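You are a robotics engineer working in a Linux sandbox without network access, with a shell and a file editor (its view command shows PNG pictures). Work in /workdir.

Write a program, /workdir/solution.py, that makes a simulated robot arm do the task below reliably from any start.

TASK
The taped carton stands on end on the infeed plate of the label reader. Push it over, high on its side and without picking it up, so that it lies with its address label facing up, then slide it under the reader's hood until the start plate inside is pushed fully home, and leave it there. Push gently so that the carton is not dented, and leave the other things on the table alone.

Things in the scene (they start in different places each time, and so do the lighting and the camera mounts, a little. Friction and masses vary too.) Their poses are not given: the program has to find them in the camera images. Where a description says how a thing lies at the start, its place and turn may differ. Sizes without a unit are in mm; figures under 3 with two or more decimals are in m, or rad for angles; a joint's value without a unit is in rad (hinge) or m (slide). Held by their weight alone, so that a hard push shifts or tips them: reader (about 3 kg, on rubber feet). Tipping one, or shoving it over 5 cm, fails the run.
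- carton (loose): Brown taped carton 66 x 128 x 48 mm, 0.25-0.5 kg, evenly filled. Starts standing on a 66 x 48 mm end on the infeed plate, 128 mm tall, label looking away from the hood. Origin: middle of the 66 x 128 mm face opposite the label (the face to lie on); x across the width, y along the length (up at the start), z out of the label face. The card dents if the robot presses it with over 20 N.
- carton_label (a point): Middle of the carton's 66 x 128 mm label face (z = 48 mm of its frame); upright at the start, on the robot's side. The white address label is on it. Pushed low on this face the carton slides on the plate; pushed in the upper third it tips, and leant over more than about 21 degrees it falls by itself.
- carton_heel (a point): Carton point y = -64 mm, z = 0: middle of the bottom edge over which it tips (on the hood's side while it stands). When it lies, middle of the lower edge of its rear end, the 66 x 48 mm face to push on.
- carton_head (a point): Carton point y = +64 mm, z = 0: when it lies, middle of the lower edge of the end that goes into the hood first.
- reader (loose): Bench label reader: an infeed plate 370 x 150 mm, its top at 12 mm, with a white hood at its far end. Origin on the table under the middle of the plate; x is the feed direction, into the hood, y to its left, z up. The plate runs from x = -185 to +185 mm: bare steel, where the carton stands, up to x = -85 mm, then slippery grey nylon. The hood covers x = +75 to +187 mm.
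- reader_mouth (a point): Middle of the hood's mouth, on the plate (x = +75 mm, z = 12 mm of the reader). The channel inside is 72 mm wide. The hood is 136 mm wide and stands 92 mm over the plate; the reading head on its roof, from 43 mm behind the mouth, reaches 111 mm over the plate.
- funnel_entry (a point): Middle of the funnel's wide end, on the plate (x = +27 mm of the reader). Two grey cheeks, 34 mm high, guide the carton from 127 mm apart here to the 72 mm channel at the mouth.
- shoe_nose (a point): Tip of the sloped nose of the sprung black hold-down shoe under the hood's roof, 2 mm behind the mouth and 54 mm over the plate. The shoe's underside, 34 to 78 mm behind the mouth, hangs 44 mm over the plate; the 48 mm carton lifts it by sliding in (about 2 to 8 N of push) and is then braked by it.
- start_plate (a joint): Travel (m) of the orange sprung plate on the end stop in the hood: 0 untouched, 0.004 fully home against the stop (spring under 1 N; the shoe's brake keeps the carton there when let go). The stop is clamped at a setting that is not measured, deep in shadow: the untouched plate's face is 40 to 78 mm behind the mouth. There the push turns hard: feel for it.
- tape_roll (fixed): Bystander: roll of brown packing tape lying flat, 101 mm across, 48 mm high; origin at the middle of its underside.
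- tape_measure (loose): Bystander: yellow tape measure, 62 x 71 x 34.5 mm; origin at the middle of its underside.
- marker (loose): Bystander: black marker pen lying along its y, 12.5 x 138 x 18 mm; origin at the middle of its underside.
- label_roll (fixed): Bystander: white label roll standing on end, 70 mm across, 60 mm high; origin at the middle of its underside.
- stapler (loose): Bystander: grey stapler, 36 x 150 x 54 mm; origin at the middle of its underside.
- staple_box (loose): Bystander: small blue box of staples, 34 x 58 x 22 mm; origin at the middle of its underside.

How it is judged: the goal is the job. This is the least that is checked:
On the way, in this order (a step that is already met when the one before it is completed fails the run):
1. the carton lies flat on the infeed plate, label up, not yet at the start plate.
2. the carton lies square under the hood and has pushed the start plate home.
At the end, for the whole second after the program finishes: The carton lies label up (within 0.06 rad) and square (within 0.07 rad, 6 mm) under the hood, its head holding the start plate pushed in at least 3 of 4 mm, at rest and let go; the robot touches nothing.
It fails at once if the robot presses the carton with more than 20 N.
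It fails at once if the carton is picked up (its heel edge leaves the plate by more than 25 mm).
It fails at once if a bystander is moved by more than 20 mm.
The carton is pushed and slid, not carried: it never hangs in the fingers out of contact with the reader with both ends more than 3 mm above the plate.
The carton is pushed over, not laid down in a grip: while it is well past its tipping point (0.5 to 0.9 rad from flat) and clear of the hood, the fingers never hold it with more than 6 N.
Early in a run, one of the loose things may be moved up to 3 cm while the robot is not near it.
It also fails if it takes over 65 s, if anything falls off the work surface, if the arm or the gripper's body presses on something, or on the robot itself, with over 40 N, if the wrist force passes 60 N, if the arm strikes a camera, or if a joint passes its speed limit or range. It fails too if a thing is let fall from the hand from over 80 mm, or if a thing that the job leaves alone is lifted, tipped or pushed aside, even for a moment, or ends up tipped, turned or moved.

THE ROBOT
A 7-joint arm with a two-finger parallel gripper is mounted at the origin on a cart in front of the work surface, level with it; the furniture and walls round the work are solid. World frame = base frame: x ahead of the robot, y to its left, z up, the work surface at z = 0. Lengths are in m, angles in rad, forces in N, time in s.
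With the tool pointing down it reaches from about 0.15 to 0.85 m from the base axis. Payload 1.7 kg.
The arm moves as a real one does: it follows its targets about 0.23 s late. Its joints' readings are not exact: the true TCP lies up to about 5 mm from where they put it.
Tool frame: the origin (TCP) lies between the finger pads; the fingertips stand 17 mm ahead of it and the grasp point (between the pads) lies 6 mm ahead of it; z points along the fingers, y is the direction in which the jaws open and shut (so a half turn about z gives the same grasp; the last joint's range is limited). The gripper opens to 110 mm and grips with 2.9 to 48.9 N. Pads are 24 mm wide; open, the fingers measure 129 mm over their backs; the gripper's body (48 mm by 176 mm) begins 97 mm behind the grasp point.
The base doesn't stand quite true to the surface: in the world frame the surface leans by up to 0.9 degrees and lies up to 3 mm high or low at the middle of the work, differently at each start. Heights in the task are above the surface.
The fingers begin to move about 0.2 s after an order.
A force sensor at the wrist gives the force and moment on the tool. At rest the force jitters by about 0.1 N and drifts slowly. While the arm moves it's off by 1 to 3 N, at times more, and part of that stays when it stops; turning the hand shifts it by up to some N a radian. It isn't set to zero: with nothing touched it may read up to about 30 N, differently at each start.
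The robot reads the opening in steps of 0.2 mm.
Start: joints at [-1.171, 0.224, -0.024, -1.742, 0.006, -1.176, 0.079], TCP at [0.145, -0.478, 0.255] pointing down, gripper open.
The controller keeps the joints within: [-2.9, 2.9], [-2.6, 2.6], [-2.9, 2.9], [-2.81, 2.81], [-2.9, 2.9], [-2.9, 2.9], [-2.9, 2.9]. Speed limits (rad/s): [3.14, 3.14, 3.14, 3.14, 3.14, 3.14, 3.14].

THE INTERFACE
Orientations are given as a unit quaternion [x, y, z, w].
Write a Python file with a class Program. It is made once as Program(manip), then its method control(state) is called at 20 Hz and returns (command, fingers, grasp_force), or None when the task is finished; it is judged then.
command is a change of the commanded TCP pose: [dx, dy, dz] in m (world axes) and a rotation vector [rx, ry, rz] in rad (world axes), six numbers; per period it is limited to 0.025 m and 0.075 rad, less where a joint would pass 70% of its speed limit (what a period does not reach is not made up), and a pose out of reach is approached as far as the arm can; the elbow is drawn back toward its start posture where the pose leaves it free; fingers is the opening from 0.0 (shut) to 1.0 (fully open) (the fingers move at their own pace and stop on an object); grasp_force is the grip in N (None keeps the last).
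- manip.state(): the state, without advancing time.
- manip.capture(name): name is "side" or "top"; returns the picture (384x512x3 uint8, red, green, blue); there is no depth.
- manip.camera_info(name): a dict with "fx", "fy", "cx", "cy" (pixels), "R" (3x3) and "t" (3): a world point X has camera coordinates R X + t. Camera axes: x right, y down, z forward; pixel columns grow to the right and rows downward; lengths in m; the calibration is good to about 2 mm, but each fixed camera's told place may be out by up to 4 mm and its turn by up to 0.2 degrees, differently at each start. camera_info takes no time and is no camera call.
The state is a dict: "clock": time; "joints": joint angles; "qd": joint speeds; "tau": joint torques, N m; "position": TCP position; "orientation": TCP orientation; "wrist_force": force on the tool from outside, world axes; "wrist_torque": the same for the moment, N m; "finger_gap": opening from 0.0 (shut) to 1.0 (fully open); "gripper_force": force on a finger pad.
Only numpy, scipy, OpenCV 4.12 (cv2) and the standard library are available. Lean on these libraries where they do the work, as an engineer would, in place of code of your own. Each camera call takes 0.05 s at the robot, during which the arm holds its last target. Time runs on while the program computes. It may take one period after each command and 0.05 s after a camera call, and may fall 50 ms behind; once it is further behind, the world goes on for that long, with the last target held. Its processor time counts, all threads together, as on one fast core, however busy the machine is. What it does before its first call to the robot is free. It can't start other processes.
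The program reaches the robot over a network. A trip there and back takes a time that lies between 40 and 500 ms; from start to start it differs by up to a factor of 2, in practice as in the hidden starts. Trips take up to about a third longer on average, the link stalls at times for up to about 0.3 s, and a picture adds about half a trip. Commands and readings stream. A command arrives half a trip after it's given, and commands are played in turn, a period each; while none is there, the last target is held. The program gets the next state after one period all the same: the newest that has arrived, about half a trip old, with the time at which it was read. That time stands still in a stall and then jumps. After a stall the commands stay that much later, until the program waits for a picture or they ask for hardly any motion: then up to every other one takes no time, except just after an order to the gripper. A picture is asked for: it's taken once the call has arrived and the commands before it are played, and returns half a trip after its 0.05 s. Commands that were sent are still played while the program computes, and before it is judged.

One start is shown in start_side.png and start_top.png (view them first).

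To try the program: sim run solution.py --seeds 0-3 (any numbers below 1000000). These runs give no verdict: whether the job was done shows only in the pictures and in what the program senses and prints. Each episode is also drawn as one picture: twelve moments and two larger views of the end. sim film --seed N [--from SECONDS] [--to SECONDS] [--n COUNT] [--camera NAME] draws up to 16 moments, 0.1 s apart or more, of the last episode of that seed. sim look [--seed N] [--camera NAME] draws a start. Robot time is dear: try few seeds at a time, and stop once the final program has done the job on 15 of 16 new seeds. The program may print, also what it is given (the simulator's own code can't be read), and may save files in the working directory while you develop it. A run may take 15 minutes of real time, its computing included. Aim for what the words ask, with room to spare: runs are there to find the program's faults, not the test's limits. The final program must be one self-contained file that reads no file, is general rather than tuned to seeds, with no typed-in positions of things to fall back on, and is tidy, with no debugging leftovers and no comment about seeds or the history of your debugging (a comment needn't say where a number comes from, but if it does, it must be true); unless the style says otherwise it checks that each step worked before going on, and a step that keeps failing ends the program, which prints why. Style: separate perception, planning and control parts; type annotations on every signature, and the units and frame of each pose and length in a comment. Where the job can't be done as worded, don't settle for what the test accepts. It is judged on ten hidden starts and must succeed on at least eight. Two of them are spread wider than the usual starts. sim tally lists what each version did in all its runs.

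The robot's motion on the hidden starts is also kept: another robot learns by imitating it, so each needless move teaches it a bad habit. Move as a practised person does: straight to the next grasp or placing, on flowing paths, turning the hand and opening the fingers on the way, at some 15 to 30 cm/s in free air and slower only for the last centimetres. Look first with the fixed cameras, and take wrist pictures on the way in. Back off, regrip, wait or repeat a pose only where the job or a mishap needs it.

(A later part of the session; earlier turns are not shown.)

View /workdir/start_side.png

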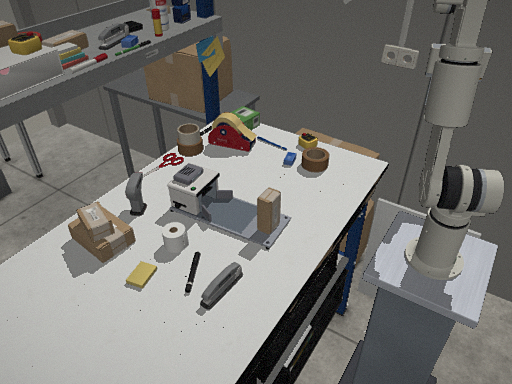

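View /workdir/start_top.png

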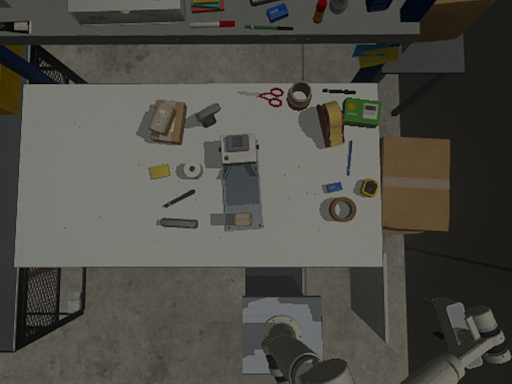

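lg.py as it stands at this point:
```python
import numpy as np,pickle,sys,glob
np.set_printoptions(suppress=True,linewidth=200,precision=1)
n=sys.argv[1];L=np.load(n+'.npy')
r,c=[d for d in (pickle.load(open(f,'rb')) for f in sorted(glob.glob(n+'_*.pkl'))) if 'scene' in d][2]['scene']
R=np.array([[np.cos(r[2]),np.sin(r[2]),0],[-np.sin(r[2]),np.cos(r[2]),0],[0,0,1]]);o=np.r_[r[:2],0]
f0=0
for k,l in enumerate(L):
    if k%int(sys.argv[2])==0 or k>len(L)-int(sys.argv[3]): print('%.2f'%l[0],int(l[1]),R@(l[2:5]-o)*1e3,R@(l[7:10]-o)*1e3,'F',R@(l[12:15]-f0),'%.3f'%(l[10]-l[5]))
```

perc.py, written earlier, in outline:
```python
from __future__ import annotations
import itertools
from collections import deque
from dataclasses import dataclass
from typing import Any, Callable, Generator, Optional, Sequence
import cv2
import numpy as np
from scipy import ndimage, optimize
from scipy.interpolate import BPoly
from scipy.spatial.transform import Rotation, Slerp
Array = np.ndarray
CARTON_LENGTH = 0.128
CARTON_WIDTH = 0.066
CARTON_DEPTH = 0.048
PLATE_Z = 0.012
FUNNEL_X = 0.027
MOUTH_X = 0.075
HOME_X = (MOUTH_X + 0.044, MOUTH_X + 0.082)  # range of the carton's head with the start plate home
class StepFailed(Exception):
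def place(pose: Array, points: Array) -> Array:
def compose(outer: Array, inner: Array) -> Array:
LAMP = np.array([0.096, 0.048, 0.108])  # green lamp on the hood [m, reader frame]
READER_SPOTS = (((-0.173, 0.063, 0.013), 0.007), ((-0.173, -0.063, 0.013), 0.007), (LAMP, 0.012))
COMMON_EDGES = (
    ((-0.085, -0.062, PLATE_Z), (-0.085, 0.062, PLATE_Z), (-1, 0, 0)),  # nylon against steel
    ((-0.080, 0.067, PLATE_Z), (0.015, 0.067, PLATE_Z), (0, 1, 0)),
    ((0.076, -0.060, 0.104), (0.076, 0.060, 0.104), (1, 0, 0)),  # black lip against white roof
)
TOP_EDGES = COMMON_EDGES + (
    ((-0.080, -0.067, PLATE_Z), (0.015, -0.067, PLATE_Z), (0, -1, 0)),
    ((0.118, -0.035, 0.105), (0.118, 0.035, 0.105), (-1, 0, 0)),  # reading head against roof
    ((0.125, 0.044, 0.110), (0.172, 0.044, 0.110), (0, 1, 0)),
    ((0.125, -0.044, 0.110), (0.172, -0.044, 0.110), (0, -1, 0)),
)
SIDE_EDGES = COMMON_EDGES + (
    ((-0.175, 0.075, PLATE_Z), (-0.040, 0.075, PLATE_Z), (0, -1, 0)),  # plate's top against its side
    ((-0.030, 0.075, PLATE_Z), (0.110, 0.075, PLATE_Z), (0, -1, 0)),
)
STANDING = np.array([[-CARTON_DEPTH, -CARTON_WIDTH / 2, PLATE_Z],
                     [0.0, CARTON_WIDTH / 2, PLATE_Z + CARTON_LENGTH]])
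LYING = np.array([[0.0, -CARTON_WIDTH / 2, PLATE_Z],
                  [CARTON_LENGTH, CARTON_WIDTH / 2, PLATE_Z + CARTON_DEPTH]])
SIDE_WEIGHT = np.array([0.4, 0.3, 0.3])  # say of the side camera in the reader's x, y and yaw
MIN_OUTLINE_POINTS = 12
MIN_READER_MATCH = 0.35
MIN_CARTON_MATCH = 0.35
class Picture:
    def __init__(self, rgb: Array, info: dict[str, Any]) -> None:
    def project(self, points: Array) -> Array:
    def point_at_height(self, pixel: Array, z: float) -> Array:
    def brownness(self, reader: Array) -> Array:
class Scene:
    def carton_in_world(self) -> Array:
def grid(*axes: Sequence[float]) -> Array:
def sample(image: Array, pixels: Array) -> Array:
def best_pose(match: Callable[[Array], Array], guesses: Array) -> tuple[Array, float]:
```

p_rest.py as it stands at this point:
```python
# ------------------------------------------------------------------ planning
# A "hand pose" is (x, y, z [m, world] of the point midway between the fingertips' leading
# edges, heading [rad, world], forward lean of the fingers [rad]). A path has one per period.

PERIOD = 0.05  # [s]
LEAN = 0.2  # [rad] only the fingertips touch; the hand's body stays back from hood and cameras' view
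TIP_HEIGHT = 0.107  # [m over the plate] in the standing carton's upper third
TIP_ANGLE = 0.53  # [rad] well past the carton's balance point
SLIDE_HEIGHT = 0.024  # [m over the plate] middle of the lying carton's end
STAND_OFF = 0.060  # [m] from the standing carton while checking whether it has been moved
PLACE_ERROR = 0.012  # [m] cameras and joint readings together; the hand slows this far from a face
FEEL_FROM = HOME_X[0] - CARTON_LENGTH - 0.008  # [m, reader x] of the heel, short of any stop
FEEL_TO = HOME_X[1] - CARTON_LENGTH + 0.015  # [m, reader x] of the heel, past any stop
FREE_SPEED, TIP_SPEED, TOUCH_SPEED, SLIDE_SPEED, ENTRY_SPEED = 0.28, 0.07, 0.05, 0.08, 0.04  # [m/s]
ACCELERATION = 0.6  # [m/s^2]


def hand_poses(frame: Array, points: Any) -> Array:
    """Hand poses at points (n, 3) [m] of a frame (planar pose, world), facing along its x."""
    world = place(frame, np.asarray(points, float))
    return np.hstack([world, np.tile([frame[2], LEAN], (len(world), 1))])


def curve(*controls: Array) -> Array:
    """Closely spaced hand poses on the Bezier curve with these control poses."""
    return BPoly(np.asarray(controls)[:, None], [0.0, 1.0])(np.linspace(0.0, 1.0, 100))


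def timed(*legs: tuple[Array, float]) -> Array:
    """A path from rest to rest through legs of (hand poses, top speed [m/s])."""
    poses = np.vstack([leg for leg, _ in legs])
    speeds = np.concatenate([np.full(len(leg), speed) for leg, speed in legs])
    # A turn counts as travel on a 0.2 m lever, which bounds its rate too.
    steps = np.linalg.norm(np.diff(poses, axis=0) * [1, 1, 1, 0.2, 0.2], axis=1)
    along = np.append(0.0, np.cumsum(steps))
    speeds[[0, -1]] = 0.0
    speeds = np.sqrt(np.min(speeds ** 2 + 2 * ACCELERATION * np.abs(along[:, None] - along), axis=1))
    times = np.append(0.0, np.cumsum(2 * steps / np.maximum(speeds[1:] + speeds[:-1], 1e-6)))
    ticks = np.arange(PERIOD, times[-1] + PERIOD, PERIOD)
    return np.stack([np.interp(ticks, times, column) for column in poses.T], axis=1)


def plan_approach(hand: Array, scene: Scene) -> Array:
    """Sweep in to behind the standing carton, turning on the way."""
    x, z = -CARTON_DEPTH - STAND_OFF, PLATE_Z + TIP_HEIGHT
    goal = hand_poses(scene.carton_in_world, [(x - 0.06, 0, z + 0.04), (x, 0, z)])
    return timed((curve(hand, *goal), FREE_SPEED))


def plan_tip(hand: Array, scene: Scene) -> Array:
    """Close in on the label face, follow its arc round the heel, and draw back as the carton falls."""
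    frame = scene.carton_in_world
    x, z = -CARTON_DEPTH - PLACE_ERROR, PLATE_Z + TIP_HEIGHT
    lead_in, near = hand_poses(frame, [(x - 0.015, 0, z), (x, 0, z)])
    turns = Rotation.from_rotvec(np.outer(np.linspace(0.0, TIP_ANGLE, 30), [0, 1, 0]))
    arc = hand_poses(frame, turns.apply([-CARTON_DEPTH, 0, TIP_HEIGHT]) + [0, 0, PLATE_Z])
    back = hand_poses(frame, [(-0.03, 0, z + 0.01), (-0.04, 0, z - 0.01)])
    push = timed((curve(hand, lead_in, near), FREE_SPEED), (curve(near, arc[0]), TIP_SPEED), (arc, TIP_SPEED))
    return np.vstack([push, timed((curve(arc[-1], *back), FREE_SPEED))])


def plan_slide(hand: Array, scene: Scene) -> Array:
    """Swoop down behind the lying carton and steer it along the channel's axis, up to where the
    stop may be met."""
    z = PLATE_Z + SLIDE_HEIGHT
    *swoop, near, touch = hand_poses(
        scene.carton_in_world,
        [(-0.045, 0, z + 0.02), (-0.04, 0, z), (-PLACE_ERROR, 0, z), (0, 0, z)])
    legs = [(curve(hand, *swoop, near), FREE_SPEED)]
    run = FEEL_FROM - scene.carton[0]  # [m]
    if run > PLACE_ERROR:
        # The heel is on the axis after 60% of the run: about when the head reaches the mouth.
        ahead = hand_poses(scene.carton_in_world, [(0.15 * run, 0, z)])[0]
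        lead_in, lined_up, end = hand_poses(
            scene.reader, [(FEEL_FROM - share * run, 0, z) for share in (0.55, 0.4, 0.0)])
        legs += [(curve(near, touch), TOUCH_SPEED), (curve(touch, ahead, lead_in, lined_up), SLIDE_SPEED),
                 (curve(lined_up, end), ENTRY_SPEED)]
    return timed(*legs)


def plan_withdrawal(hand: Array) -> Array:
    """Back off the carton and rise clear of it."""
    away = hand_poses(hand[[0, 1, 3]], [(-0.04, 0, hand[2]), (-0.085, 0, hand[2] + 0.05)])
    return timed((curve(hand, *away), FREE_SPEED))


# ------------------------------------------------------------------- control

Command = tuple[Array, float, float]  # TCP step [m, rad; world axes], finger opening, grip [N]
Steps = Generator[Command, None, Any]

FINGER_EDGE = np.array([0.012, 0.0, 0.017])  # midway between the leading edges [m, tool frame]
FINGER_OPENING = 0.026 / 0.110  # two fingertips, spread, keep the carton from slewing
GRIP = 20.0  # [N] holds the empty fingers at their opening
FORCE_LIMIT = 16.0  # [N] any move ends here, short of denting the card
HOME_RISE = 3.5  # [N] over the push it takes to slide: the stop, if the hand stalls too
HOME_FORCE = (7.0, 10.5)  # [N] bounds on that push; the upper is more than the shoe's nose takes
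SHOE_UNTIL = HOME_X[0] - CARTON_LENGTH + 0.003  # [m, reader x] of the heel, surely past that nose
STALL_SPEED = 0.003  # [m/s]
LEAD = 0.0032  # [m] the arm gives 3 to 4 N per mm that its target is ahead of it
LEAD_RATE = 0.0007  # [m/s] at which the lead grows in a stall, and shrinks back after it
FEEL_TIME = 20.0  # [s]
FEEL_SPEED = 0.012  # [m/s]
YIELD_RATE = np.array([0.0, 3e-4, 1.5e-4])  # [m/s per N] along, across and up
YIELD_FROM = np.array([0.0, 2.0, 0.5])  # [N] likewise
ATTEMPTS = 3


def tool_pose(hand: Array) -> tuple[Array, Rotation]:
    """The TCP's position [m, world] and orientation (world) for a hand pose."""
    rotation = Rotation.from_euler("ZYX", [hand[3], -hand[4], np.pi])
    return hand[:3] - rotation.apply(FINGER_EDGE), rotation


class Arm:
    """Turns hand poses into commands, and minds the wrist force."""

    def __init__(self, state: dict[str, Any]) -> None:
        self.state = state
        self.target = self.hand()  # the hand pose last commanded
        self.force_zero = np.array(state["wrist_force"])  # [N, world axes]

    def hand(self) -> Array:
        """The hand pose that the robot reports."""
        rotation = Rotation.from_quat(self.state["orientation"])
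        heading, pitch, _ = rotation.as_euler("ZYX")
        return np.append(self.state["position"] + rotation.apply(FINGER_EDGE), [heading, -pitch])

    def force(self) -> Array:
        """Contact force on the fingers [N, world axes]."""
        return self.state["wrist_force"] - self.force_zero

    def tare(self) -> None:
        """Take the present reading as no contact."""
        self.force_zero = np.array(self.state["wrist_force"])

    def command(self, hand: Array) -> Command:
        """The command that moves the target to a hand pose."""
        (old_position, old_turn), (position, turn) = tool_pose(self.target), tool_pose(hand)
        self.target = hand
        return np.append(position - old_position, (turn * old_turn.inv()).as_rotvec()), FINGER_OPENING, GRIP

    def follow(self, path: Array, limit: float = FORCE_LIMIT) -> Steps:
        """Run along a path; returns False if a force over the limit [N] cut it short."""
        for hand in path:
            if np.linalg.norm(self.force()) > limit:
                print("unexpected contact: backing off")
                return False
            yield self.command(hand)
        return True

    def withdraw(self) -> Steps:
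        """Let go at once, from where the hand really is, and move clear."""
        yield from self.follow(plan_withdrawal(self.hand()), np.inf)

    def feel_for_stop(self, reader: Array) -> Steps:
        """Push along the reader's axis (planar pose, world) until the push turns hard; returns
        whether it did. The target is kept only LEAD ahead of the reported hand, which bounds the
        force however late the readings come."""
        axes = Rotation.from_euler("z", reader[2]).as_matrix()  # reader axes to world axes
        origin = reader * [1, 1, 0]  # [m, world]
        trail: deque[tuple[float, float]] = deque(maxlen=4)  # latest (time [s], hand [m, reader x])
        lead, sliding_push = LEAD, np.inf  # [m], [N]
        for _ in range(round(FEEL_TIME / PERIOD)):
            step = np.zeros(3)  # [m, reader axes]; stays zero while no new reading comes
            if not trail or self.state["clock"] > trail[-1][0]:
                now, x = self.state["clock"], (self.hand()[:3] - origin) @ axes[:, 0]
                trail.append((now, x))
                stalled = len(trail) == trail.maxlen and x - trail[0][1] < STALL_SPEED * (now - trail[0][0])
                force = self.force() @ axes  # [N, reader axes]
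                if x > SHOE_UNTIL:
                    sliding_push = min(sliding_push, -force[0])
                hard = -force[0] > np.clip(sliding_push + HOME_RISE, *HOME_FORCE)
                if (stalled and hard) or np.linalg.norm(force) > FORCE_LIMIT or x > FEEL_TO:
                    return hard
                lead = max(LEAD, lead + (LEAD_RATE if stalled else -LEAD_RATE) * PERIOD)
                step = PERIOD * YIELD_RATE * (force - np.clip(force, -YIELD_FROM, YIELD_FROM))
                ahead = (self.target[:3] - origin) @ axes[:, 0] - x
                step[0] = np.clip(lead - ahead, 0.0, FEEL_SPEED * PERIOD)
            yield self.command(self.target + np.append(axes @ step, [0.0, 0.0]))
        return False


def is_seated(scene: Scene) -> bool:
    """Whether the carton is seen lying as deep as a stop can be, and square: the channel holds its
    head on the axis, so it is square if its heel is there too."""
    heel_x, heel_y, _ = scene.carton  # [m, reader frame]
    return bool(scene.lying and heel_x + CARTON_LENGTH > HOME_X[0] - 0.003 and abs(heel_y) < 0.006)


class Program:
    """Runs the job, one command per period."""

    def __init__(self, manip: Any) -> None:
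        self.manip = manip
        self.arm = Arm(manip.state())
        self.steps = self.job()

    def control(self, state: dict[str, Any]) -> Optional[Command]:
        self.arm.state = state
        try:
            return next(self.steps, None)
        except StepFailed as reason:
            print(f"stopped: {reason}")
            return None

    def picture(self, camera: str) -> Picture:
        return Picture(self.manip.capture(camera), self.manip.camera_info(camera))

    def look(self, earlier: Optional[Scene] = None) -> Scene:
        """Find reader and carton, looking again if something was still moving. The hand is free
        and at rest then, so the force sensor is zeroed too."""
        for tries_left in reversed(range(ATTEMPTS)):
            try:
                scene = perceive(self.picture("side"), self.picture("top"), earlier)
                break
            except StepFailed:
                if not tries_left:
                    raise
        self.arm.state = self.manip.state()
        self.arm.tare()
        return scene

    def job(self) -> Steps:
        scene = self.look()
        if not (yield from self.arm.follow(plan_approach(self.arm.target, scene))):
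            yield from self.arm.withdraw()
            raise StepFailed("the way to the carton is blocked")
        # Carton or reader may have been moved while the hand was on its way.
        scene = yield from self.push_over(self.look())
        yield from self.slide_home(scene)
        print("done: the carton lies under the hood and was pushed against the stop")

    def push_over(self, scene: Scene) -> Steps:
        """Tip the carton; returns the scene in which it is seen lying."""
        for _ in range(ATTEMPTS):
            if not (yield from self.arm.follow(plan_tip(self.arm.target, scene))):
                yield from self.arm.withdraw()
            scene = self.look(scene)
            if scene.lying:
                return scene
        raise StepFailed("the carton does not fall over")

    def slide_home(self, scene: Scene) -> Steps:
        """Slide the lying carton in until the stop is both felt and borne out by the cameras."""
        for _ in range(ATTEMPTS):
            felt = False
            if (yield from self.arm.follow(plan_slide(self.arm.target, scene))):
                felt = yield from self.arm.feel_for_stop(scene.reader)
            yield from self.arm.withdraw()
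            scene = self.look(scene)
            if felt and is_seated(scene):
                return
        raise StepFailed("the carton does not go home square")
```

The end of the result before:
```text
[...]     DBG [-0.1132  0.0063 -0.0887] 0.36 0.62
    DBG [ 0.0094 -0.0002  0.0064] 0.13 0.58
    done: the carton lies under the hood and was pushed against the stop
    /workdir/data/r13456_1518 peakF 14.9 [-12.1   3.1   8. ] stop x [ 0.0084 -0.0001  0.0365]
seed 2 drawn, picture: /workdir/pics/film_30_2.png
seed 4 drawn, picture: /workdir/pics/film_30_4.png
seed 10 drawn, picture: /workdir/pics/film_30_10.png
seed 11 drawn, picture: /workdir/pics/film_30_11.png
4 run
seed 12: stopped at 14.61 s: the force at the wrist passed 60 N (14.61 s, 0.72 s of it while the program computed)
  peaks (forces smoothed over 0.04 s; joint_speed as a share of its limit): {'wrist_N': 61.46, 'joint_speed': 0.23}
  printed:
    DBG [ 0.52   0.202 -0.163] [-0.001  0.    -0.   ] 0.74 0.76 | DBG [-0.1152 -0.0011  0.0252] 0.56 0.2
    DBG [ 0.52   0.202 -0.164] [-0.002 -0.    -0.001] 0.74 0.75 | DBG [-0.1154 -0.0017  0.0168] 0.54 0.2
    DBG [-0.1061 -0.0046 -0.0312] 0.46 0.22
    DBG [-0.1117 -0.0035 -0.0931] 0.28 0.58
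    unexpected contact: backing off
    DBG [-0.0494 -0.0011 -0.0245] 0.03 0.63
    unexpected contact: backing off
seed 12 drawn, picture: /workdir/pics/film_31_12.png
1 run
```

```bash
cd /workdir; python3 lg.py data/r13455_1508 1 0 | awk '$1>7.6 && $1<11.0'; sim film --seed 12 --from 11 --to 14.6 --n 12 --camera side; sim film --seed 2 --from 8.2 --to 10.4 --n 12 --camera top
```

```text
7.62 3 [-122.9    4.7   36.1] [-148.1    7.5   75.9] F [-0.2 -0.5  0.7] 0.021
7.67 3 [-119.5    4.4   36. ] [-146.5    7.1   67.1] F [-0.2  0.2 -0.2] 0.016
7.72 3 [-117.     4.2   36. ] [-144.3    6.3   58.5] F [-0.6 -0.1 -1.1] 0.013
7.76 3 [-114.5    4.    36. ] [-142.     5.2   52.1] F [-1.4 -0.3 -1.1] 0.010
7.81 3 [-112.     3.8   36. ] [-138.2    4.2   46.3] F [-1.  -0.6 -0.7] 0.007
7.85 3 [-109.5    3.6   36. ] [-134.8    4.1   42.7] F [-0.8 -0.8 -0.9] 0.005
7.90 3 [-107.     3.4   36. ] [-130.3    4.3   40.1] F [-0.9 -0.8 -0.7] 0.005
7.96 3 [-103.7    3.1   36. ] [-125.3    4.6   38.7] F [-0.4 -0.2 -0.1] 0.003
8.01 3 [-99.8   2.8  36. ] [-121.6    4.6   38. ] F [-0.1  0.   0.2] -0.002
8.06 3 [-96.    2.5  36. ] [-118.3    4.4   37.7] F [-0.4  0.2  0.2] -0.009
8.11 3 [-92.2   2.2  36. ] [-115.3    4.2   37.5] F [0.1 0.  0.5] -0.016
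8.17 3 [-88.5   1.9  36. ] [-111.8    4.    37.4] F [-0.2 -0.5 -0.2] -0.023
8.22 3 [-84.8   1.6  36. ] [-108.8    4.    37.3] F [-0.6 -0.2 -0.3] -0.030
8.26 3 [-81.1   1.3  36. ] [-106.4    3.7   37.2] F [-2.9  0.1  0.4] -0.036
8.32 3 [-77.4   1.1  36. ] [-102.8    3.2   37. ] F [-2.2  0.   1.4] -0.041
8.36 3 [-73.7   0.8  36. ] [-99.8   3.   37. ] F [-2.5 -0.1  1.5] -0.045
8.41 3 [-69.9   0.6  36. ] [-96.2   2.7  37. ] F [-1.6  0.   1.6] -0.047
8.46 3 [-66.2   0.4  36. ] [-92.4   2.4  37. ] F [-1.1 -0.   1.3] -0.049
8.51 3 [-62.4   0.2  36. ] [-88.6   1.9  36.9] F [-1.8 -0.2  1.1] -0.049
8.55 3 [-58.5   0.1  36. ] [-85.4   1.4  37. ] F [-1.5  0.2  0.9] -0.049
8.61 3 [-54.9   0.   36. ] [-80.9   0.5  37. ] F [-1.5 -0.1  0.6] -0.045
8.66 3 [-52.5   0.   36. ] [-77.1  -0.2  37. ] F [-1.3  0.1  0.8] -0.039
8.71 3 [-50.5  -0.   36. ] [-73.3  -0.6  37. ] F [-1.5 -0.2  0.5] -0.032
8.76 3 [-48.5   0.   36. ] [-69.6  -0.9  37. ] F [-1.5 -0.1  0.8] -0.025
8.81 3 [-46.5  -0.   36. ] [-65.9  -1.1  37. ] F [-1.4 -0.7  1.5] -0.019
8.86 3 [-44.5   0.   36. ] [-62.2  -1.3  37. ] F [-1.7 -0.4  1.4] -0.015
8.91 3 [-42.5   0.   36. ] [-58.8  -1.2  37. ] F [-1.6 -0.3  1.3] -0.011
8.95 3 [-40.5   0.   36. ] [-56.4  -1.   36.9] F [-1.7 -0.4  0.8] -0.008
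9.02 3 [-38.5  -0.   36. ] [-53.8  -0.3  36.6] F [-9.  -0.1  6.7] -0.005
9.06 3 [-54.2  -0.2  36.2] [-53.4  -0.2  36.2] F [-13.7  -0.2  13.7] 0.000
9.10 3 [-56.4  -0.2  36.3] [-53.1  -0.1  36. ] F [-19.5   0.1  19.4] 0.001
9.16 3 [-60.2  -0.2  36.5] [-52.    0.1  35.8] F [-3.9 -0.9  0.5] 0.003
9.21 3 [-65.4  -0.2  37.3] [-47.1   1.1  36.3] F [ 0.2 -0.  -1.3] 0.006
9.26 3 [-71.9  -0.2  38.8] [-44.2   0.8  36.7] F [ 1.   0.5 -0.8] 0.004
9.31 3 [-79.8  -0.2  41.4] [-44.7   0.1  36.7] F [ 0.9 -0.  -0.2] 0.001
9.36 3 [-88.7  -0.1  45.4] [-47.4  -0.6  36.4] F [0.5 0.1 0.2] 0.000
9.41 3 [-98.4  -0.1  51. ] [-51.5  -0.9  36.2] F [-0.   0.2 -0.1] -0.001
9.47 3 [-108.1   -0.1   57.7] [-56.9  -1.1  36.5] F [ 0.4  0.  -0.5] -0.001
9.51 3 [-116.2   -0.    64.3] [-61.3  -1.   37.2] F [ 0.1 -0.8 -0.8] -0.001
9.55 3 [-122.9   -0.    70.2] [-66.2  -0.9  38.3] F [ 0.6  0.  -0.9] -0.000
9.61 3 [-128.2    0.    75.4] [-74.1  -0.7  40.9] F [ 0.4 -0.6 -0.8] -0.000
9.62 3 [-132.4    0.    79.6] [-75.4  -0.7  41.3] F [ 0.  -0.5 -1. ] -0.000
9.62 3 [-135.4    0.    82.8] [-75.4  -0.7  41.3] F [ 0.  -0.5 -1. ] -0.000
9.76 3 [-137.4    0.    85. ] [-98.3   0.2  53.8] F [-0.6 -0.5 -0.8] 0.001
9.81 3 [-138.1    0.1   85.8] [-105.8    0.5   59.1] F [-0.7 -0.4 -0.6] 0.002
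9.86 3 [-138.4    0.1   86.2] [-111.5    0.7   63.6] F [-0.3 -0.  -0.4] 0.002
9.91 4 [-137.4    0.    85.6] [-137.7   -0.3   86.1] F [0. 0. 0.] -0.000
10.46 4 [-135.8    0.    84.7] [-137.9   -0.3   86.2] F [ 0.2 -0.1 -0.1] -0.001
10.52 4 [-132.6    0.    82.8] [-138.1   -0.3   86.2] F [ 0.2 -0.  -0.3] -0.001
10.56 4 [-128.1    0.    80.1] [-138.1   -0.4   86.4] F [ 0.2 -0.  -0.2] -0.001
10.62 4 [-122.3   -0.    76.6] [-138.1   -0.5   86.3] F [ 0.1 -0.1 -0.2] -0.002
10.67 4 [-115.4   -0.1   72.1] [-138.1   -0.7   86.3] F [ 0.2  0.2 -0.1] -0.003
10.72 4 [-107.4   -0.1   66.6] [-137.7   -1.1   85.8] F [-0.2  0.1  0. ] -0.003
10.77 4 [-98.3  -0.1  59.9] [-136.5   -0.8   85.2] F [-0.2 -0.1  0.2] -0.002
10.81 4 [-88.8  -0.2  52.5] [-134.3   -0.3   84.1] F [-0.4  0.1  0.3] -0.002
10.88 4 [-80.2  -0.2  46.1] [-129.2    0.3   81.4] F [-0.9 -0.1  0.6] -0.002
10.92 4 [-72.5  -0.2  41.1] [-125.     0.4   78.9] F [-0.5 -0.1  1. ] -0.002
10.97 4 [-65.4  -0.2  38.1] [-118.9    0.6   75. ] F [-0.5  0.4  0.5] -0.001
picture: /workdir/pics/part_0_12.png
picture: /workdir/pics/part_1_2.png
```

View /workdir/pics/part_0_12.png

View /workdir/pics/part_1_2.png

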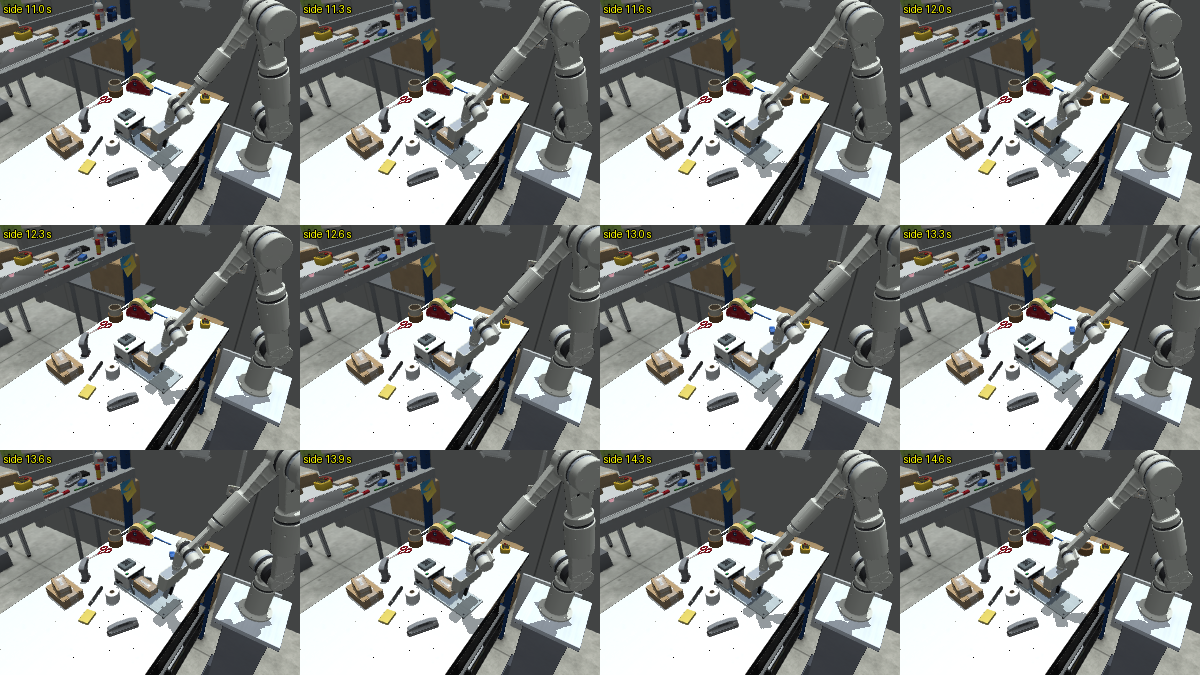

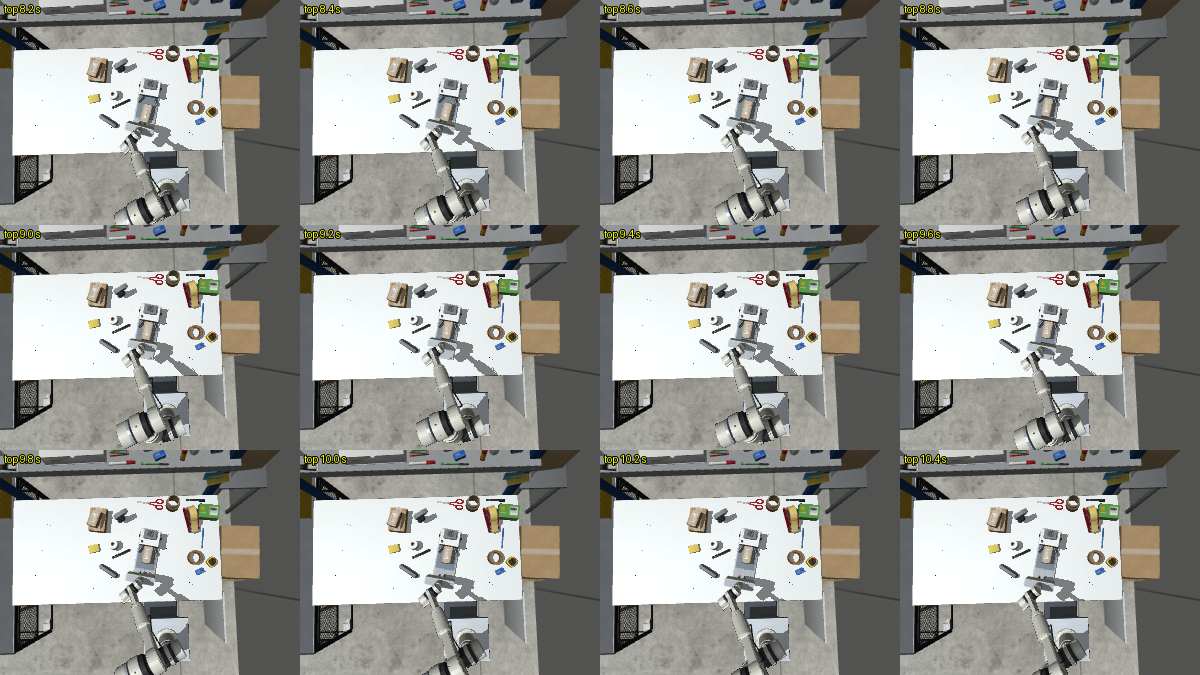

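```bash
cd /workdir; cat > tq.py <<'E'
import numpy as np,sys,pickle,glob
np.set_printoptions(suppress=True,linewidth=200,precision=1)
for n in sys.argv[1:]:
    L=np.load(n+'.npy'); r,c=pickle.load(open(n+'_2.pkl','rb'))['scene']; L=L[L[:,1]==3]
    R=np.array([[np.cos(r[2]),np.sin(r[2]),0],[-np.sin(r[2]),np.cos(r[2]),0],[0,0,1]])
    x=(L[:,7:10]-np.r_[r[:2],0])@R.T*1e3; F=L[:,12:15]@R.T; M=(L[:,15:18]-L[8:16,15:18].mean(0))@R.T*1e3
    print(n,c*1e3)
    k=np.linalg.norm(F,axis=1).argmax()
    for j in sorted(set([np.argmax((x[:,0]>t)) for t in (-90,-80,-70,-62,-56,-50,-40,-24,-20,-5)]+[k-1,k])): print('  ',x[j],F[j],M[j],'%.3f'%(L[j,10]-r[2]))
E
python3 tq.py data/r13455_1508 data/r13456_1510 data/r13455_1512 data/r13456_1518
python3 - <<'E'
import cv2,pickle,glob,numpy as np
from perc import *
# super-resolved views of the two vertical planes at the mouth
acc=0;acc2=0
import io,contextlib
for f in sorted(glob.glob('data/g*')):
    d=pickle.load(open(f,'rb'));T,S=Picture(d['top'],d['top_info']),Picture(d['side'],d['side_info'])
    p,_=fit_reader(T,TOP_EDGES,np.vstack(lamp_guesses(T)));q,_=fit_reader(S,SIDE_EDGES,p[None])
    Y,Z=np.meshgrid(np.arange(.08,-.08,-.0002),np.arange(.12,0,-.0002));uv=S.project(place(q,np.stack([Y*0+.075,Y,Z],-1))).astype(np.float32)
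    acc=acc+cv2.remap(S.rgb,uv[...,0],uv[...,1],cv2.INTER_CUBIC)/14
    Y,X=np.meshgrid(np.arange(.08,-.08,-.0002),np.arange(.12,0,-.0002));uv=T.project(place(p,np.stack([X,Y,X*0+.046],-1))).astype(np.float32)
    acc2=acc2+cv2.remap(T.rgb,uv[...,0],uv[...,1],cv2.INTER_CUBIC)/14
a=np.clip(np.hstack([acc*1.8,acc2*2.5])[...,::-1],0,255).astype(np.uint8).copy()
for o in (0,800):
    for y in (36,-36): cv2.line(a,(o+(80-y)*5,0),(o+(80-y)*5,600),(0,0,255))
cv2.line(a,(800,45*5),(1600,45*5),(0,0,255));cv2.line(a,(0,108*5),(800,108*5),(0,0,255))
cv2.imwrite('pics/avg.png',a)
E
```

View /workdir/pics/avg.png

```text
data/r13455_1508 [-107.2    3.4  -83.4]
   [-149.2    8.2  110.3] [0. 0. 0.] [-15.5 -29.5  -6.3] -0.035
   [-88.6   1.9  36.9] [-1.8 -0.2  1.1] [-16.6 209.  -26. ] -0.057
   [-77.1  -0.2  37. ] [-1.3  0.1  0.8] [-15.4 206.1   8.7] -0.039
   [-69.6  -0.9  37. ] [-1.5 -0.1  0.8] [-41.3 218.6 -37.9] -0.025
   [-58.8  -1.2  37. ] [-1.6 -0.3  1.3] [-57.6 180.2 -17.3] -0.011
   [-53.8  -0.3  36.6] [-9.  -0.1  6.7] [-122.5 1416.9 -151.6] -0.005
   [-53.4  -0.2  36.2] [-13.7  -0.2  13.7] [-223.3 2058.  -210.3] -0.004
   [-53.1  -0.1  36. ] [-19.5   0.1  19.4] [-269.2 2986.6 -296.9] -0.002
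   [-47.1   1.1  36.3] [ 0.2 -0.  -1.3] [13.4 37.2 -8.4] 0.002
data/r13456_1510 [-105.7   -1.7  -84.5]
   [-87.4  -1.7  36.8] [-2.3  0.2  1.9] [-54.5 310.9 -25.4] -0.057
   [-76.6  -2.3  36.8] [-2.6 -0.2  1.2] [-52.3 282.1   5. ] -0.039
   [-69.1  -2.4  36.8] [-1.9 -0.1  1.6] [-70.  287.2 -41.3] -0.026
   [-61.6  -2.   36.8] [-1.5 -0.6  0.7] [-83.  275.9 -48.9] -0.015
   [-55.5  -1.1  36.7] [-2.  -0.7  1.7] [-134.7  267.9  -50.8] -0.007
   [-48.6   0.4  36.6] [-2.1 -0.5  1.6] [-111.   290.8  -38.2] -0.001
   [-39.8   0.1  36.6] [-1.9 -0.3  1.3] [-42.3 291.8  -7. ] 0.000
   [-23.   -0.2  36.3] [-6.5 -0.1  4.5] [ -20.1 1014.5   -6.1] 0.000
   [-19.2  -0.7  36.3] [-6.5  0.4  4.5] [ 114.6 1064.1   41.4] -0.001
   [-4.8 -0.2 37. ] [-3.3 -0.2 -2.3] [-31.4 754.3 -33.8] -0.000
   [29.5 -0.2 36.2] [-10.3   0.3   5.2] [  91.3 1733.9  -11.7] -0.000
   [29.6 -0.2 36.2] [-11.1   0.4   6.3] [  90.6 1916.     5. ] -0.000
data/r13455_1512 [-108.6   -4.4   55.7]
   [-89.1  -3.1  36.5] [-2.  -0.1  1.7] [ 44.  297.  -10.6] 0.037
   [-76.2  -2.5  36.3] [-2.6 -0.2  1.7] [ 34.9 283.8 -27.9] 0.021
   [-68.5  -1.8  36.4] [-2.3 -0.3  1.4] [ 23.1 266.8 -24.1] 0.012
   [-61.2  -0.7  36.3] [-2.3 -0.2  1.7] [-32.6 250.2 -64.2] 0.006
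   [-55.5   0.2  36.2] [-2.  -0.   1.9] [  4.1 263.7 -51.6] 0.004
   [-48.6   0.3  36.2] [-1.8  0.1  1.2] [ 36.3 266.8 -28.6] 0.002
   [-38.5  -0.2  36.2] [-1.7 -0.   0.2] [ 41.4 249.6 -24.3] 0.000
   [-23.8  -0.5  35.9] [-7.3 -0.2  5.5] [  37.4 1159.7  -73.6] -0.000
   [-19.7  -0.7  35.9] [-7.6  0.5  5.7] [ 101.2 1208.3  -33.9] -0.001
   [-4.6 -0.3 36.7] [-3.4  0.1 -2.2] [ 22.6 817.9 -80.6] 0.000
   [24.1 -0.7 35.8] [-10.6   0.7   5.1] [ 245.1 1878.6   23.5] -0.001
   [24.2 -0.7 35.8] [-11.4   0.7   5.8] [ 257.  1999.8   25.5] -0.001
data/r13456_1518 [-113.2    6.3  -88.7]
   [-89.6   3.5  36.6] [-2.9 -0.1  2.4] [-10.2 367.3 -17.5] -0.053
   [-78.4   2.1  36.6] [-1.8 -0.3  2.6] [-34.5 316.1 -31.7] -0.032
   [-67.6   1.1  36.6] [-1.8 -0.2  2.2] [-26.1 311.7 -13.7] -0.015
   [-60.2   0.6  36.7] [-2.  -0.5  2. ] [ -7.  295.7   9. ] -0.007
   [-54.9   0.1  36.5] [-1.5 -0.6  2.4] [ 13.5 308.   -4.9] -0.003
   [-48.3  -0.1  36.4] [-2.2  0.1  2.1] [-18.2 339.   -2.7] -0.001
   [-38.4  -0.2  36.3] [-2.3  0.2  2.3] [ -9.4 329.9   3.6] 0.000
   [-23.3  -0.3  36.1] [-7.3  0.3  7.1] [ -16.8 1120.2    2.2] 0.000
   [-19.5  -0.6  36.2] [-7.   0.8  7.1] [  89.7 1131.    47. ] -0.001
   [-4.7 -0.3 37. ] [-3.2 -0.1 -2.1] [-42.6 797.3 -13.9] -0.000
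   [ 8.4 -0.1 36.6] [-12.6   0.5   7.9] [  39.6 2204.7  -16.4] 0.000
   [ 8.4 -0.1 36.5] [-12.5   0.3   8. ] [  22.8 2201.6  -37.6] 0.000
```

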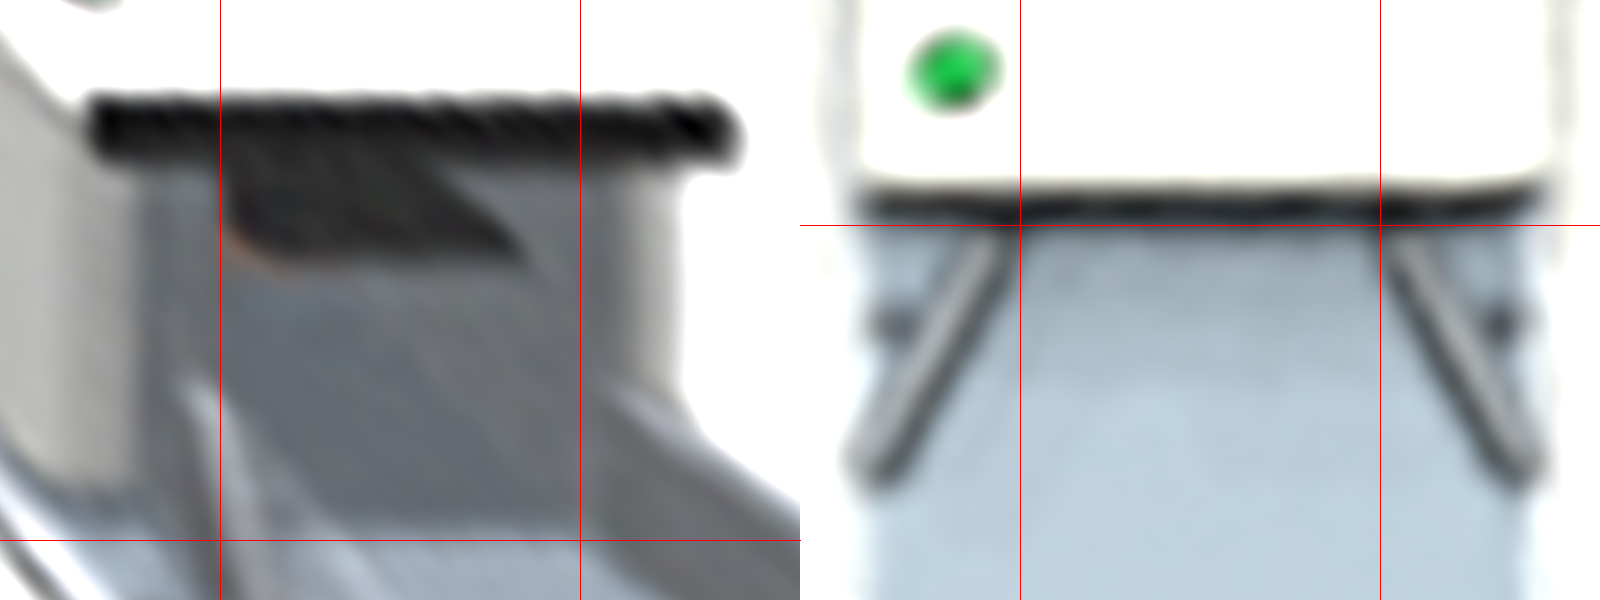

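```bash
cd /workdir; python3 - <<'E'
s=open('p_rest.py').read()
a=s.index('FEEL_FROM =');b=s.index('ACCELERATION =')
s=s[:a]+'''# Places of the carton's heel [m, reader x], with room for the error in the hand's place.
LINED_UP = MOUTH_X - CARTON_LENGTH - 0.011  # the head is still clear of the funnel's cheeks
MOUTH_FROM = MOUTH_X - CARTON_LENGTH - 0.004  # from here a corner may catch on the channel's walls
MOUTH_TO = MOUTH_X - CARTON_LENGTH + 0.008  # the head is inside the channel
STOP_FROM = HOME_X[0] - CARTON_LENGTH - 0.008  # short of any stop
SHOE_TO = HOME_X[0] - CARTON_LENGTH + 0.003  # the head is past the shoe's sloped nose
STOP_TO = HOME_X[1] - CARTON_LENGTH + 0.015  # past any stop
FREE_SPEED, TIP_SPEED, SLIDE_SPEED = 0.28, 0.07, 0.055  # [m/s]
'''+s[b:]
a=s.index('def plan_slide');b=s.index('def plan_withdrawal')
s=s[:a]+'''def plan_slide(hand: Array, scene: Scene) -> Array:
    """Swoop down behind the lying carton and steer it onto the channel's axis, up to the mouth.
    If the funnel already holds it, only swoop down."""
    z = PLATE_Z + SLIDE_HEIGHT
    steer = scene.carton[0] < LINED_UP - PLACE_ERROR
    frame = scene.carton_in_world if steer else compose(scene.reader, scene.carton * [1, 0, 0])
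    *swoop, near, touch = hand_poses(
        frame, [(-0.045, 0, z + 0.02), (-0.04, 0, z), (-PLACE_ERROR, 0, z), (0, 0, z)])
    legs = [(curve(hand, *swoop, near), FREE_SPEED)]
    if steer:
        lined_up, mouth = hand_poses(scene.reader, [(LINED_UP, 0, z), (MOUTH_FROM, 0, z)])
        legs += [(curve(*ends), SLIDE_SPEED) for ends in ((near, touch), (touch, lined_up), (lined_up, mouth))]
    return timed(*legs)


'''+s[b:]
import re
s=re.sub(r"SHOE_UNTIL = .*\n","",s).replace("SHOE_UNTIL","SHOE_TO").replace("FEEL_TO","STOP_TO").replace("0.026 / 0.110","0.036 / 0.110")
s=s.replace("FEEL_SPEED = 0.012  # [m/s]","FEEL_SPEED, CHANNEL_SPEED = 0.012, 0.035  # [m/s]")
s=s.replace('''                ahead = (self.target[:3] - origin) @ axes[:, 0] - x
                step[0] = np.clip(lead - ahead, 0.0, FEEL_SPEED * PERIOD)
''','''                target_x = (self.target[:3] - origin) @ axes[:, 0]
                step[0] = np.clip(x + lead - target_x, 0.0, FEEL_SPEED * PERIOD)
                if x > MOUTH_TO:
                    step[0] = max(step[0], min(STOP_FROM - target_x, CHANNEL_SPEED * PERIOD))
''').replace('''whether it did. The target is kept only LEAD ahead of the reported hand, which bounds the
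        force however late the readings come.''','''whether it did. In the mouth and wherever the stop may be, the target is kept only LEAD ahead
        of the reported hand, which bounds the force however late the readings come.''')
open('p_rest.py','w').write(s)
E
cat p_head.py p_perc.py p_rest.py p_log.py > dev.py
for v in -0.035 0.05; do sed "s/^        legs += \[(curve(\*ends)/        lined_up[3]+=$v; mouth[3]+=$v\n&/" dev.py > dev_$v.py; done; sim run dev_-0.035.py --seeds 2,12 | grep -v DBG;  sim run dev_0.05.py --seeds 9,10 | grep -v DBG
```

```text
seed 2: ran (21.47 s, 0.86 s of it while the program computed)
  peaks (forces smoothed over 0.04 s; joint_speed as a share of its limit): {'wrist_N': 15.61, 'joint_speed': 0.23}
  printed:
    stopped: the carton does not go home square
    /workdir/data/r13634_1689 peakF 15.7 [-12.1   3.9   9.2] stop x [-0.0531  0.0002  0.0363]
seed 12: ran (23.3 s, 0.86 s of it while the program computed)
  peaks (forces smoothed over 0.04 s; joint_speed as a share of its limit): {'wrist_N': 15.75, 'joint_speed': 0.25}
  printed:
    stopped: the carton does not go home square
    /workdir/data/r13631_1690 peakF 16.1 [-13.3   3.9   8.1] stop x [-0.0504  0.0006  0.0365]
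seed 2 drawn, picture: /workdir/pics/film_33_2.png
seed 12 drawn, picture: /workdir/pics/film_33_12.png
2 run
seed 9: ran (28.82 s, 0.88 s of it while the program computed)
  peaks (forces smoothed over 0.04 s; joint_speed as a share of its limit): {'wrist_N': 12.05, 'joint_speed': 0.16}
  printed:
    stopped: the carton does not go home square
    /workdir/data/r13674_1725 peakF 12.1 [-9.6 -2.1  7.1] stop x [-0.0531 -0.0013  0.0357]
seed 10: ran (22.67 s, 0.86 s of it while the program computed)
  peaks (forces smoothed over 0.04 s; joint_speed as a share of its limit): {'wrist_N': 14.58, 'joint_speed': 0.17}
  printed:
    stopped: the carton does not go home square
    /workdir/data/r13657_1726 peakF 14.8 [-11.5   2.    9.1] stop x [-0.05   -0.0007  0.0359]
seed 9 drawn, picture: /workdir/pics/film_35_9.png
seed 10 drawn, picture: /workdir/pics/film_35_10.png
2 run
```

```bash
cd /workdir; python3 tq.py data/r13634_1689 data/r13631_1690 data/r13674_1725 data/r13657_1726; python3 - <<'E'
import pickle,glob,numpy as np
np.set_printoptions(suppress=True,precision=1)
for n in 'r13634_1689 r13631_1690 r13674_1725 r13657_1726'.split():
    print(n,[ (c*1e3).round(1).tolist()+[round((c[1]+.128*c[2])*1e3,1)] for c in [pickle.load(open(f,'rb'))['scene'][1] for f in sorted(glob.glob('data/'+n+'_*.pkl'))[1:]]])
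E
python3 lg.py data/r13634_1689 1 0 | awk '$1>8.6 && $1<11.0'
```

```text
data/r13634_1689 [-107.6    3.1  -79.9]
   [-149.1    8.3  110.4] [0. 0. 0.] [ -0.9 -43.2  -3.8] -0.035
   [-89.9   1.8  36.8] [-1.4  0.1  1.1] [-23.8 221.3 -23.4] -0.062
   [-79.2   0.9  36.6] [-1.3 -0.1  1.7] [-23.7 213.1  -7.9] -0.051
   [-68.    0.   36.6] [-2.1  0.1  1.6] [-25.2 221.2   0.7] -0.040
   [-60.8  -0.2  36.6] [-1.1 -0.3  1. ] [ -7.9 161.9 -10.2] -0.037
   [-55.7  -0.3  36.6] [-2.8  0.7  1.4] [167.3 441.9  66.3] -0.035
   [-53.1   0.1  36.3] [-12.4   1.2   9. ] [ 306.  2038.    95.7] -0.034
   [-53.1   0.2  36.3] [-12.6   1.3   9.2] [ 325.6 2093.4  100.7] -0.034
data/r13631_1690 [-111.7   -4.1  -83. ]
   [-154.7   -2.3  110. ] [0. 0. 0.] [-33.7  14.1 -21.4] 0.024
   [-89.4  -2.2  36.8] [-2.4 -0.4  2.5] [-86.4 402.3 -66.7] -0.060
   [-79.   -1.5  36.6] [-2.4 -0.3  2.4] [-108.3  373.5  -53. ] -0.050
   [-69.2  -0.8  36.6] [-2.4  0.1  2.7] [-102.3  356.   -48.9] -0.041
   [-61.3  -0.3  36.6] [-1.9  0.1  2.1] [-67.8 320.1 -20.9] -0.037
   [-55.4  -0.3  36.6] [-3.4  0.8  1.7] [ 87.3 610.4  47.3] -0.035
   [-50.4   0.5  36.5] [-13.2   1.6   8. ] [ 466.5 2260.8  233.6] -0.033
   [-50.4   0.6  36.5] [-13.8   1.7   8.1] [ 500.1 2338.8  232.2] -0.033
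data/r13674_1725 [-104.1    8.8   62.7]
   [-144.2   -0.3  110.2] [0. 0. 0.] [  4.3  18.7 -10.2] 0.109
   [-88.8   5.7  36.5] [-1.5  0.3  1. ] [ 55.8 160.1  15.4] 0.059
   [-78.1   3.4  36.3] [-1.   0.4  0.8] [ 68.3 143.8  18.1] 0.055
   [-67.4   0.8  36.2] [-1.5  0.3  0.5] [ 45.9 125.6  12. ] 0.051
   [-60.8  -0.1  36.2] [-1.1  0.3  0.6] [ 47.6 113.6   0.4] 0.050
   [-56.   -0.8  36.1] [-1.6 -0.1 -0. ] [-76.4 239.4 -60.7] 0.049
   [-53.1  -1.3  35.7] [-9.7 -0.9  7.3] [-298.6 1594.2 -165.3] 0.048
   [-53.1  -1.3  35.7] [-9.8 -0.7  7.1] [-301.1 1608.5 -147.2] 0.048
data/r13657_1726 [-108.6   -4.4   56.2]
   [-147.7  -12.7  110.2] [0. 0. 0.] [ -3.4 -73.6   5.1] 0.125
   [-87.   -2.6  36.4] [-2.8 -0.2  2.6] [-37.5 294.6 -53.4] 0.053
   [-78.4  -1.7  36.4] [-2.4 -0.5  1.6] [-30.2 262.  -29.4] 0.052
   [-67.5  -0.7  36.3] [-2.4  0.1  2.2] [-22.8 262.4 -44.2] 0.051
   [-60.4  -0.3  36.3] [-1.5  0.1  1.9] [ -3.4 226.4 -17.6] 0.050
   [-55.9  -0.7  36.3] [-1.6 -0.1  0. ] [ 39.  244.6 -23. ] 0.049
   [-50.   -0.7  35.9] [-10.7   0.1   8.3] [  -4.9 1729.7  -54.4] 0.050
   [-49.9  -0.7  35.9] [-11.5  -0.    8.7] [  24.  1845.3  -64.5] 0.050
   [-50.   -0.7  35.9] [-11.7   0.    9.1] [  18.5 1906.6  -55.3] 0.050
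r13634_1689 [[-109.9, 7.0, -34.7, np.float64(2.5)], [-107.6, 3.1, -79.9, np.float64(-7.1)], [-49.7, -0.7, -19.4, np.float64(-3.2)], [-49.7, -0.5, -20.9, np.float64(-3.2)], [-49.6, -0.6, -19.2, np.float64(-3.1)]]
r13631_1690 [[-115.3, -1.2, 24.1, np.float64(1.9)], [-111.7, -4.1, -83.0, np.float64(-14.7)], [-49.7, -2.0, -17.4, np.float64(-4.2)], [-49.9, -1.7, -20.7, np.float64(-4.4)], [-50.0, -2.1, -16.3, np.float64(-4.2)]]
r13674_1725 [[-105.3, 4.1, 109.1, np.float64(18.1)], [-104.1, 8.8, 62.7, np.float64(16.8)], [-48.1, -1.3, 34.0, np.float64(3.0)], [-48.1, -1.6, 37.9, np.float64(3.3)], [-48.2, -1.6, 37.5, np.float64(3.2)]]
r13657_1726 [[-108.9, -7.7, 125.0, np.float64(8.3)], [-108.6, -4.4, 56.2, np.float64(2.8)], [-49.2, -0.8, 33.8, np.float64(3.5)], [-48.8, -0.8, 34.6, np.float64(3.6)], [-48.8, -0.8, 34.7, np.float64(3.6)]]
8.65 3 [-68.3   0.3  36. ] [-87.2   1.5  36.8] F [-1.4 -0.1  1.5] -0.020
8.70 3 [-65.6   0.1  36. ] [-84.5   1.3  36.7] F [-1.5  0.   1.3] -0.020
8.75 3 [-62.9   0.   36. ] [-81.9   1.   36.6] F [-1.3  0.1  0.9] -0.019
8.80 3 [-60.1   0.   36. ] [-79.2   0.9  36.6] F [-1.3 -0.1  1.7] -0.016
8.85 3 [-57.8  -0.   36. ] [-76.6   0.6  36.6] F [-1.8  0.1  1.7] -0.013
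8.90 3 [-57.  -0.  36.] [-73.9   0.4  36.6] F [-1.4  0.4  1.5] -0.010
8.94 3 [-57.  -0.  36.] [-71.6   0.3  36.6] F [-1.7  0.2  1.2] -0.008
9.01 3 [-57.  -0.  36.] [-68.    0.   36.6] F [-2.1  0.1  1.6] -0.005
9.05 3 [-57.  -0.  36.] [-65.8  -0.   36.6] F [-1.6 -0.2  1.6] -0.004
9.10 3 [-57.  -0.  36.] [-63.2  -0.1  36.6] F [-1.5  0.1  1.4] -0.003
9.16 3 [-57.  -0.  36.] [-60.8  -0.2  36.6] F [-1.1 -0.3  1. ] -0.002
9.20 3 [-56.4  -0.   36. ] [-59.6  -0.3  36.6] F [-1.4  0.4  1. ] -0.002
9.25 3 [-55.8  -0.   36. ] [-58.4  -0.5  36.6] F [-1.2  0.3  1. ] -0.002
9.30 3 [-55.2  -0.   36. ] [-57.8  -0.8  36.5] F [-2.   0.5  1.4] -0.002
9.34 3 [-54.6  -0.   36.1] [-57.5  -0.9  36.5] F [-2.4  0.7  1.9] -0.002
9.40 3 [-54.2  -0.   36.1] [-57.4  -0.8  36.5] F [-2.8  0.5  2. ] -0.001
9.46 3 [-53.9  -0.   36.1] [-57.1  -0.7  36.6] F [-2.6  0.5  1.9] -0.001
9.50 3 [-53.6  -0.   36.1] [-56.8  -0.7  36.5] F [-2.6  0.4  1.4] -0.001
9.54 3 [-53.2   0.   36.1] [-56.4  -0.5  36.6] F [-2.7  0.3  1.2] -0.000
9.61 3 [-52.6   0.   36.1] [-55.7  -0.3  36.6] F [-2.8  0.7  1.4] -0.000
9.62 3 [-52.4   0.   36.1] [-55.6  -0.3  36.6] F [-2.9  0.7  1.3] -0.000
9.62 3 [-52.4   0.   36.1] [-55.6  -0.3  36.6] F [-2.9  0.7  1.3] -0.000
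9.75 3 [-51.8   0.   36.1] [-54.1  -0.3  36.7] F [-1.2  0.4  0.4] -0.000
9.81 3 [-51.2   0.   36.1] [-53.9  -0.4  36.6] F [-2.7  0.8  1.1] -0.000
9.85 3 [-50.6   0.   36.1] [-53.8  -0.3  36.5] F [-3.   0.5  1.6] -0.000
9.91 3 [-50.5   0.   36.1] [-53.7  -0.3  36.5] F [-3.8  0.5  2. ] 0.000
9.96 3 [-50.4   0.   36.1] [-53.6  -0.2  36.5] F [-4.6  0.6  2.5] 0.000
10.00 3 [-50.3   0.   36.2] [-53.6  -0.2  36.5] F [-5.4  0.8  3.1] 0.000
10.06 3 [-50.2   0.   36.2] [-53.5  -0.1  36.5] F [-6.4  0.9  4. ] 0.000
10.09 3 [-50.    0.   36.2] [-53.4  -0.1  36.4] F [-7.1  1.   4.7] 0.000
10.16 3 [-49.9   0.   36.3] [-53.3  -0.1  36.3] F [-8.9  1.2  6.1] 0.001
10.21 3 [-49.9   0.   36.3] [-53.3  -0.   36.3] F [-10.1   1.1   7.2] 0.001
10.25 3 [-53.9   0.1  36.3] [-53.2   0.1  36.3] F [-10.7   1.    7.8] 0.000
10.30 3 [-56.2   0.2  36.4] [-53.2   0.1  36.3] F [-11.3   1.1   8.4] 0.000
10.35 3 [-59.9   0.3  36.7] [-53.2   0.1  36.3] F [-12.    1.2   8.8] 0.000
10.40 3 [-65.1   0.5  37.4] [-53.1   0.1  36.3] F [-12.4   1.2   9. ] 0.000
10.45 3 [-71.7   0.7  38.9] [-53.1   0.2  36.3] F [-12.6   1.3   9.2] 0.000
10.51 3 [-79.5   1.   41.5] [-53.1   0.2  36.3] F [-12.1   1.2   8.9] 0.000
10.55 3 [-88.4   1.3  45.5] [-53.1   0.1  36.4] F [-8.5  1.6  5.4] 0.000
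10.60 3 [-98.1   1.6  51.1] [-53.3   0.2  36.5] F [-6.   0.9  2.5] 0.000
10.65 3 [-107.8    1.9   57.9] [-53.6   0.5  36.6] F [-1.1  0.5 -0.1] 0.000
10.70 3 [-115.9    2.2   64.5] [-54.6   0.4  36.9] F [ 1.   0.8 -0.2] -0.000
10.75 3 [-122.6    2.4   70.4] [-57.9  -0.1  37.3] F [ 0.9  0.2 -0.5] -0.001
10.81 3 [-127.9    2.6   75.6] [-63.7  -0.3  38.2] F [ 0.6  0.  -0.4] -0.002
10.86 3 [-132.     2.8   79.8] [-70.2  -0.2  39.8] F [ 0.3 -0.2 -0.1] -0.002
10.90 3 [-135.1    2.9   83. ] [-76.2   0.1  41.9] F [ 0.5 -0.2  0.2] -0.001
10.96 3 [-137.     2.9   85.1] [-85.3   0.9  46.4] F [ 0.5 -0.1 -0. ] -0.001
```

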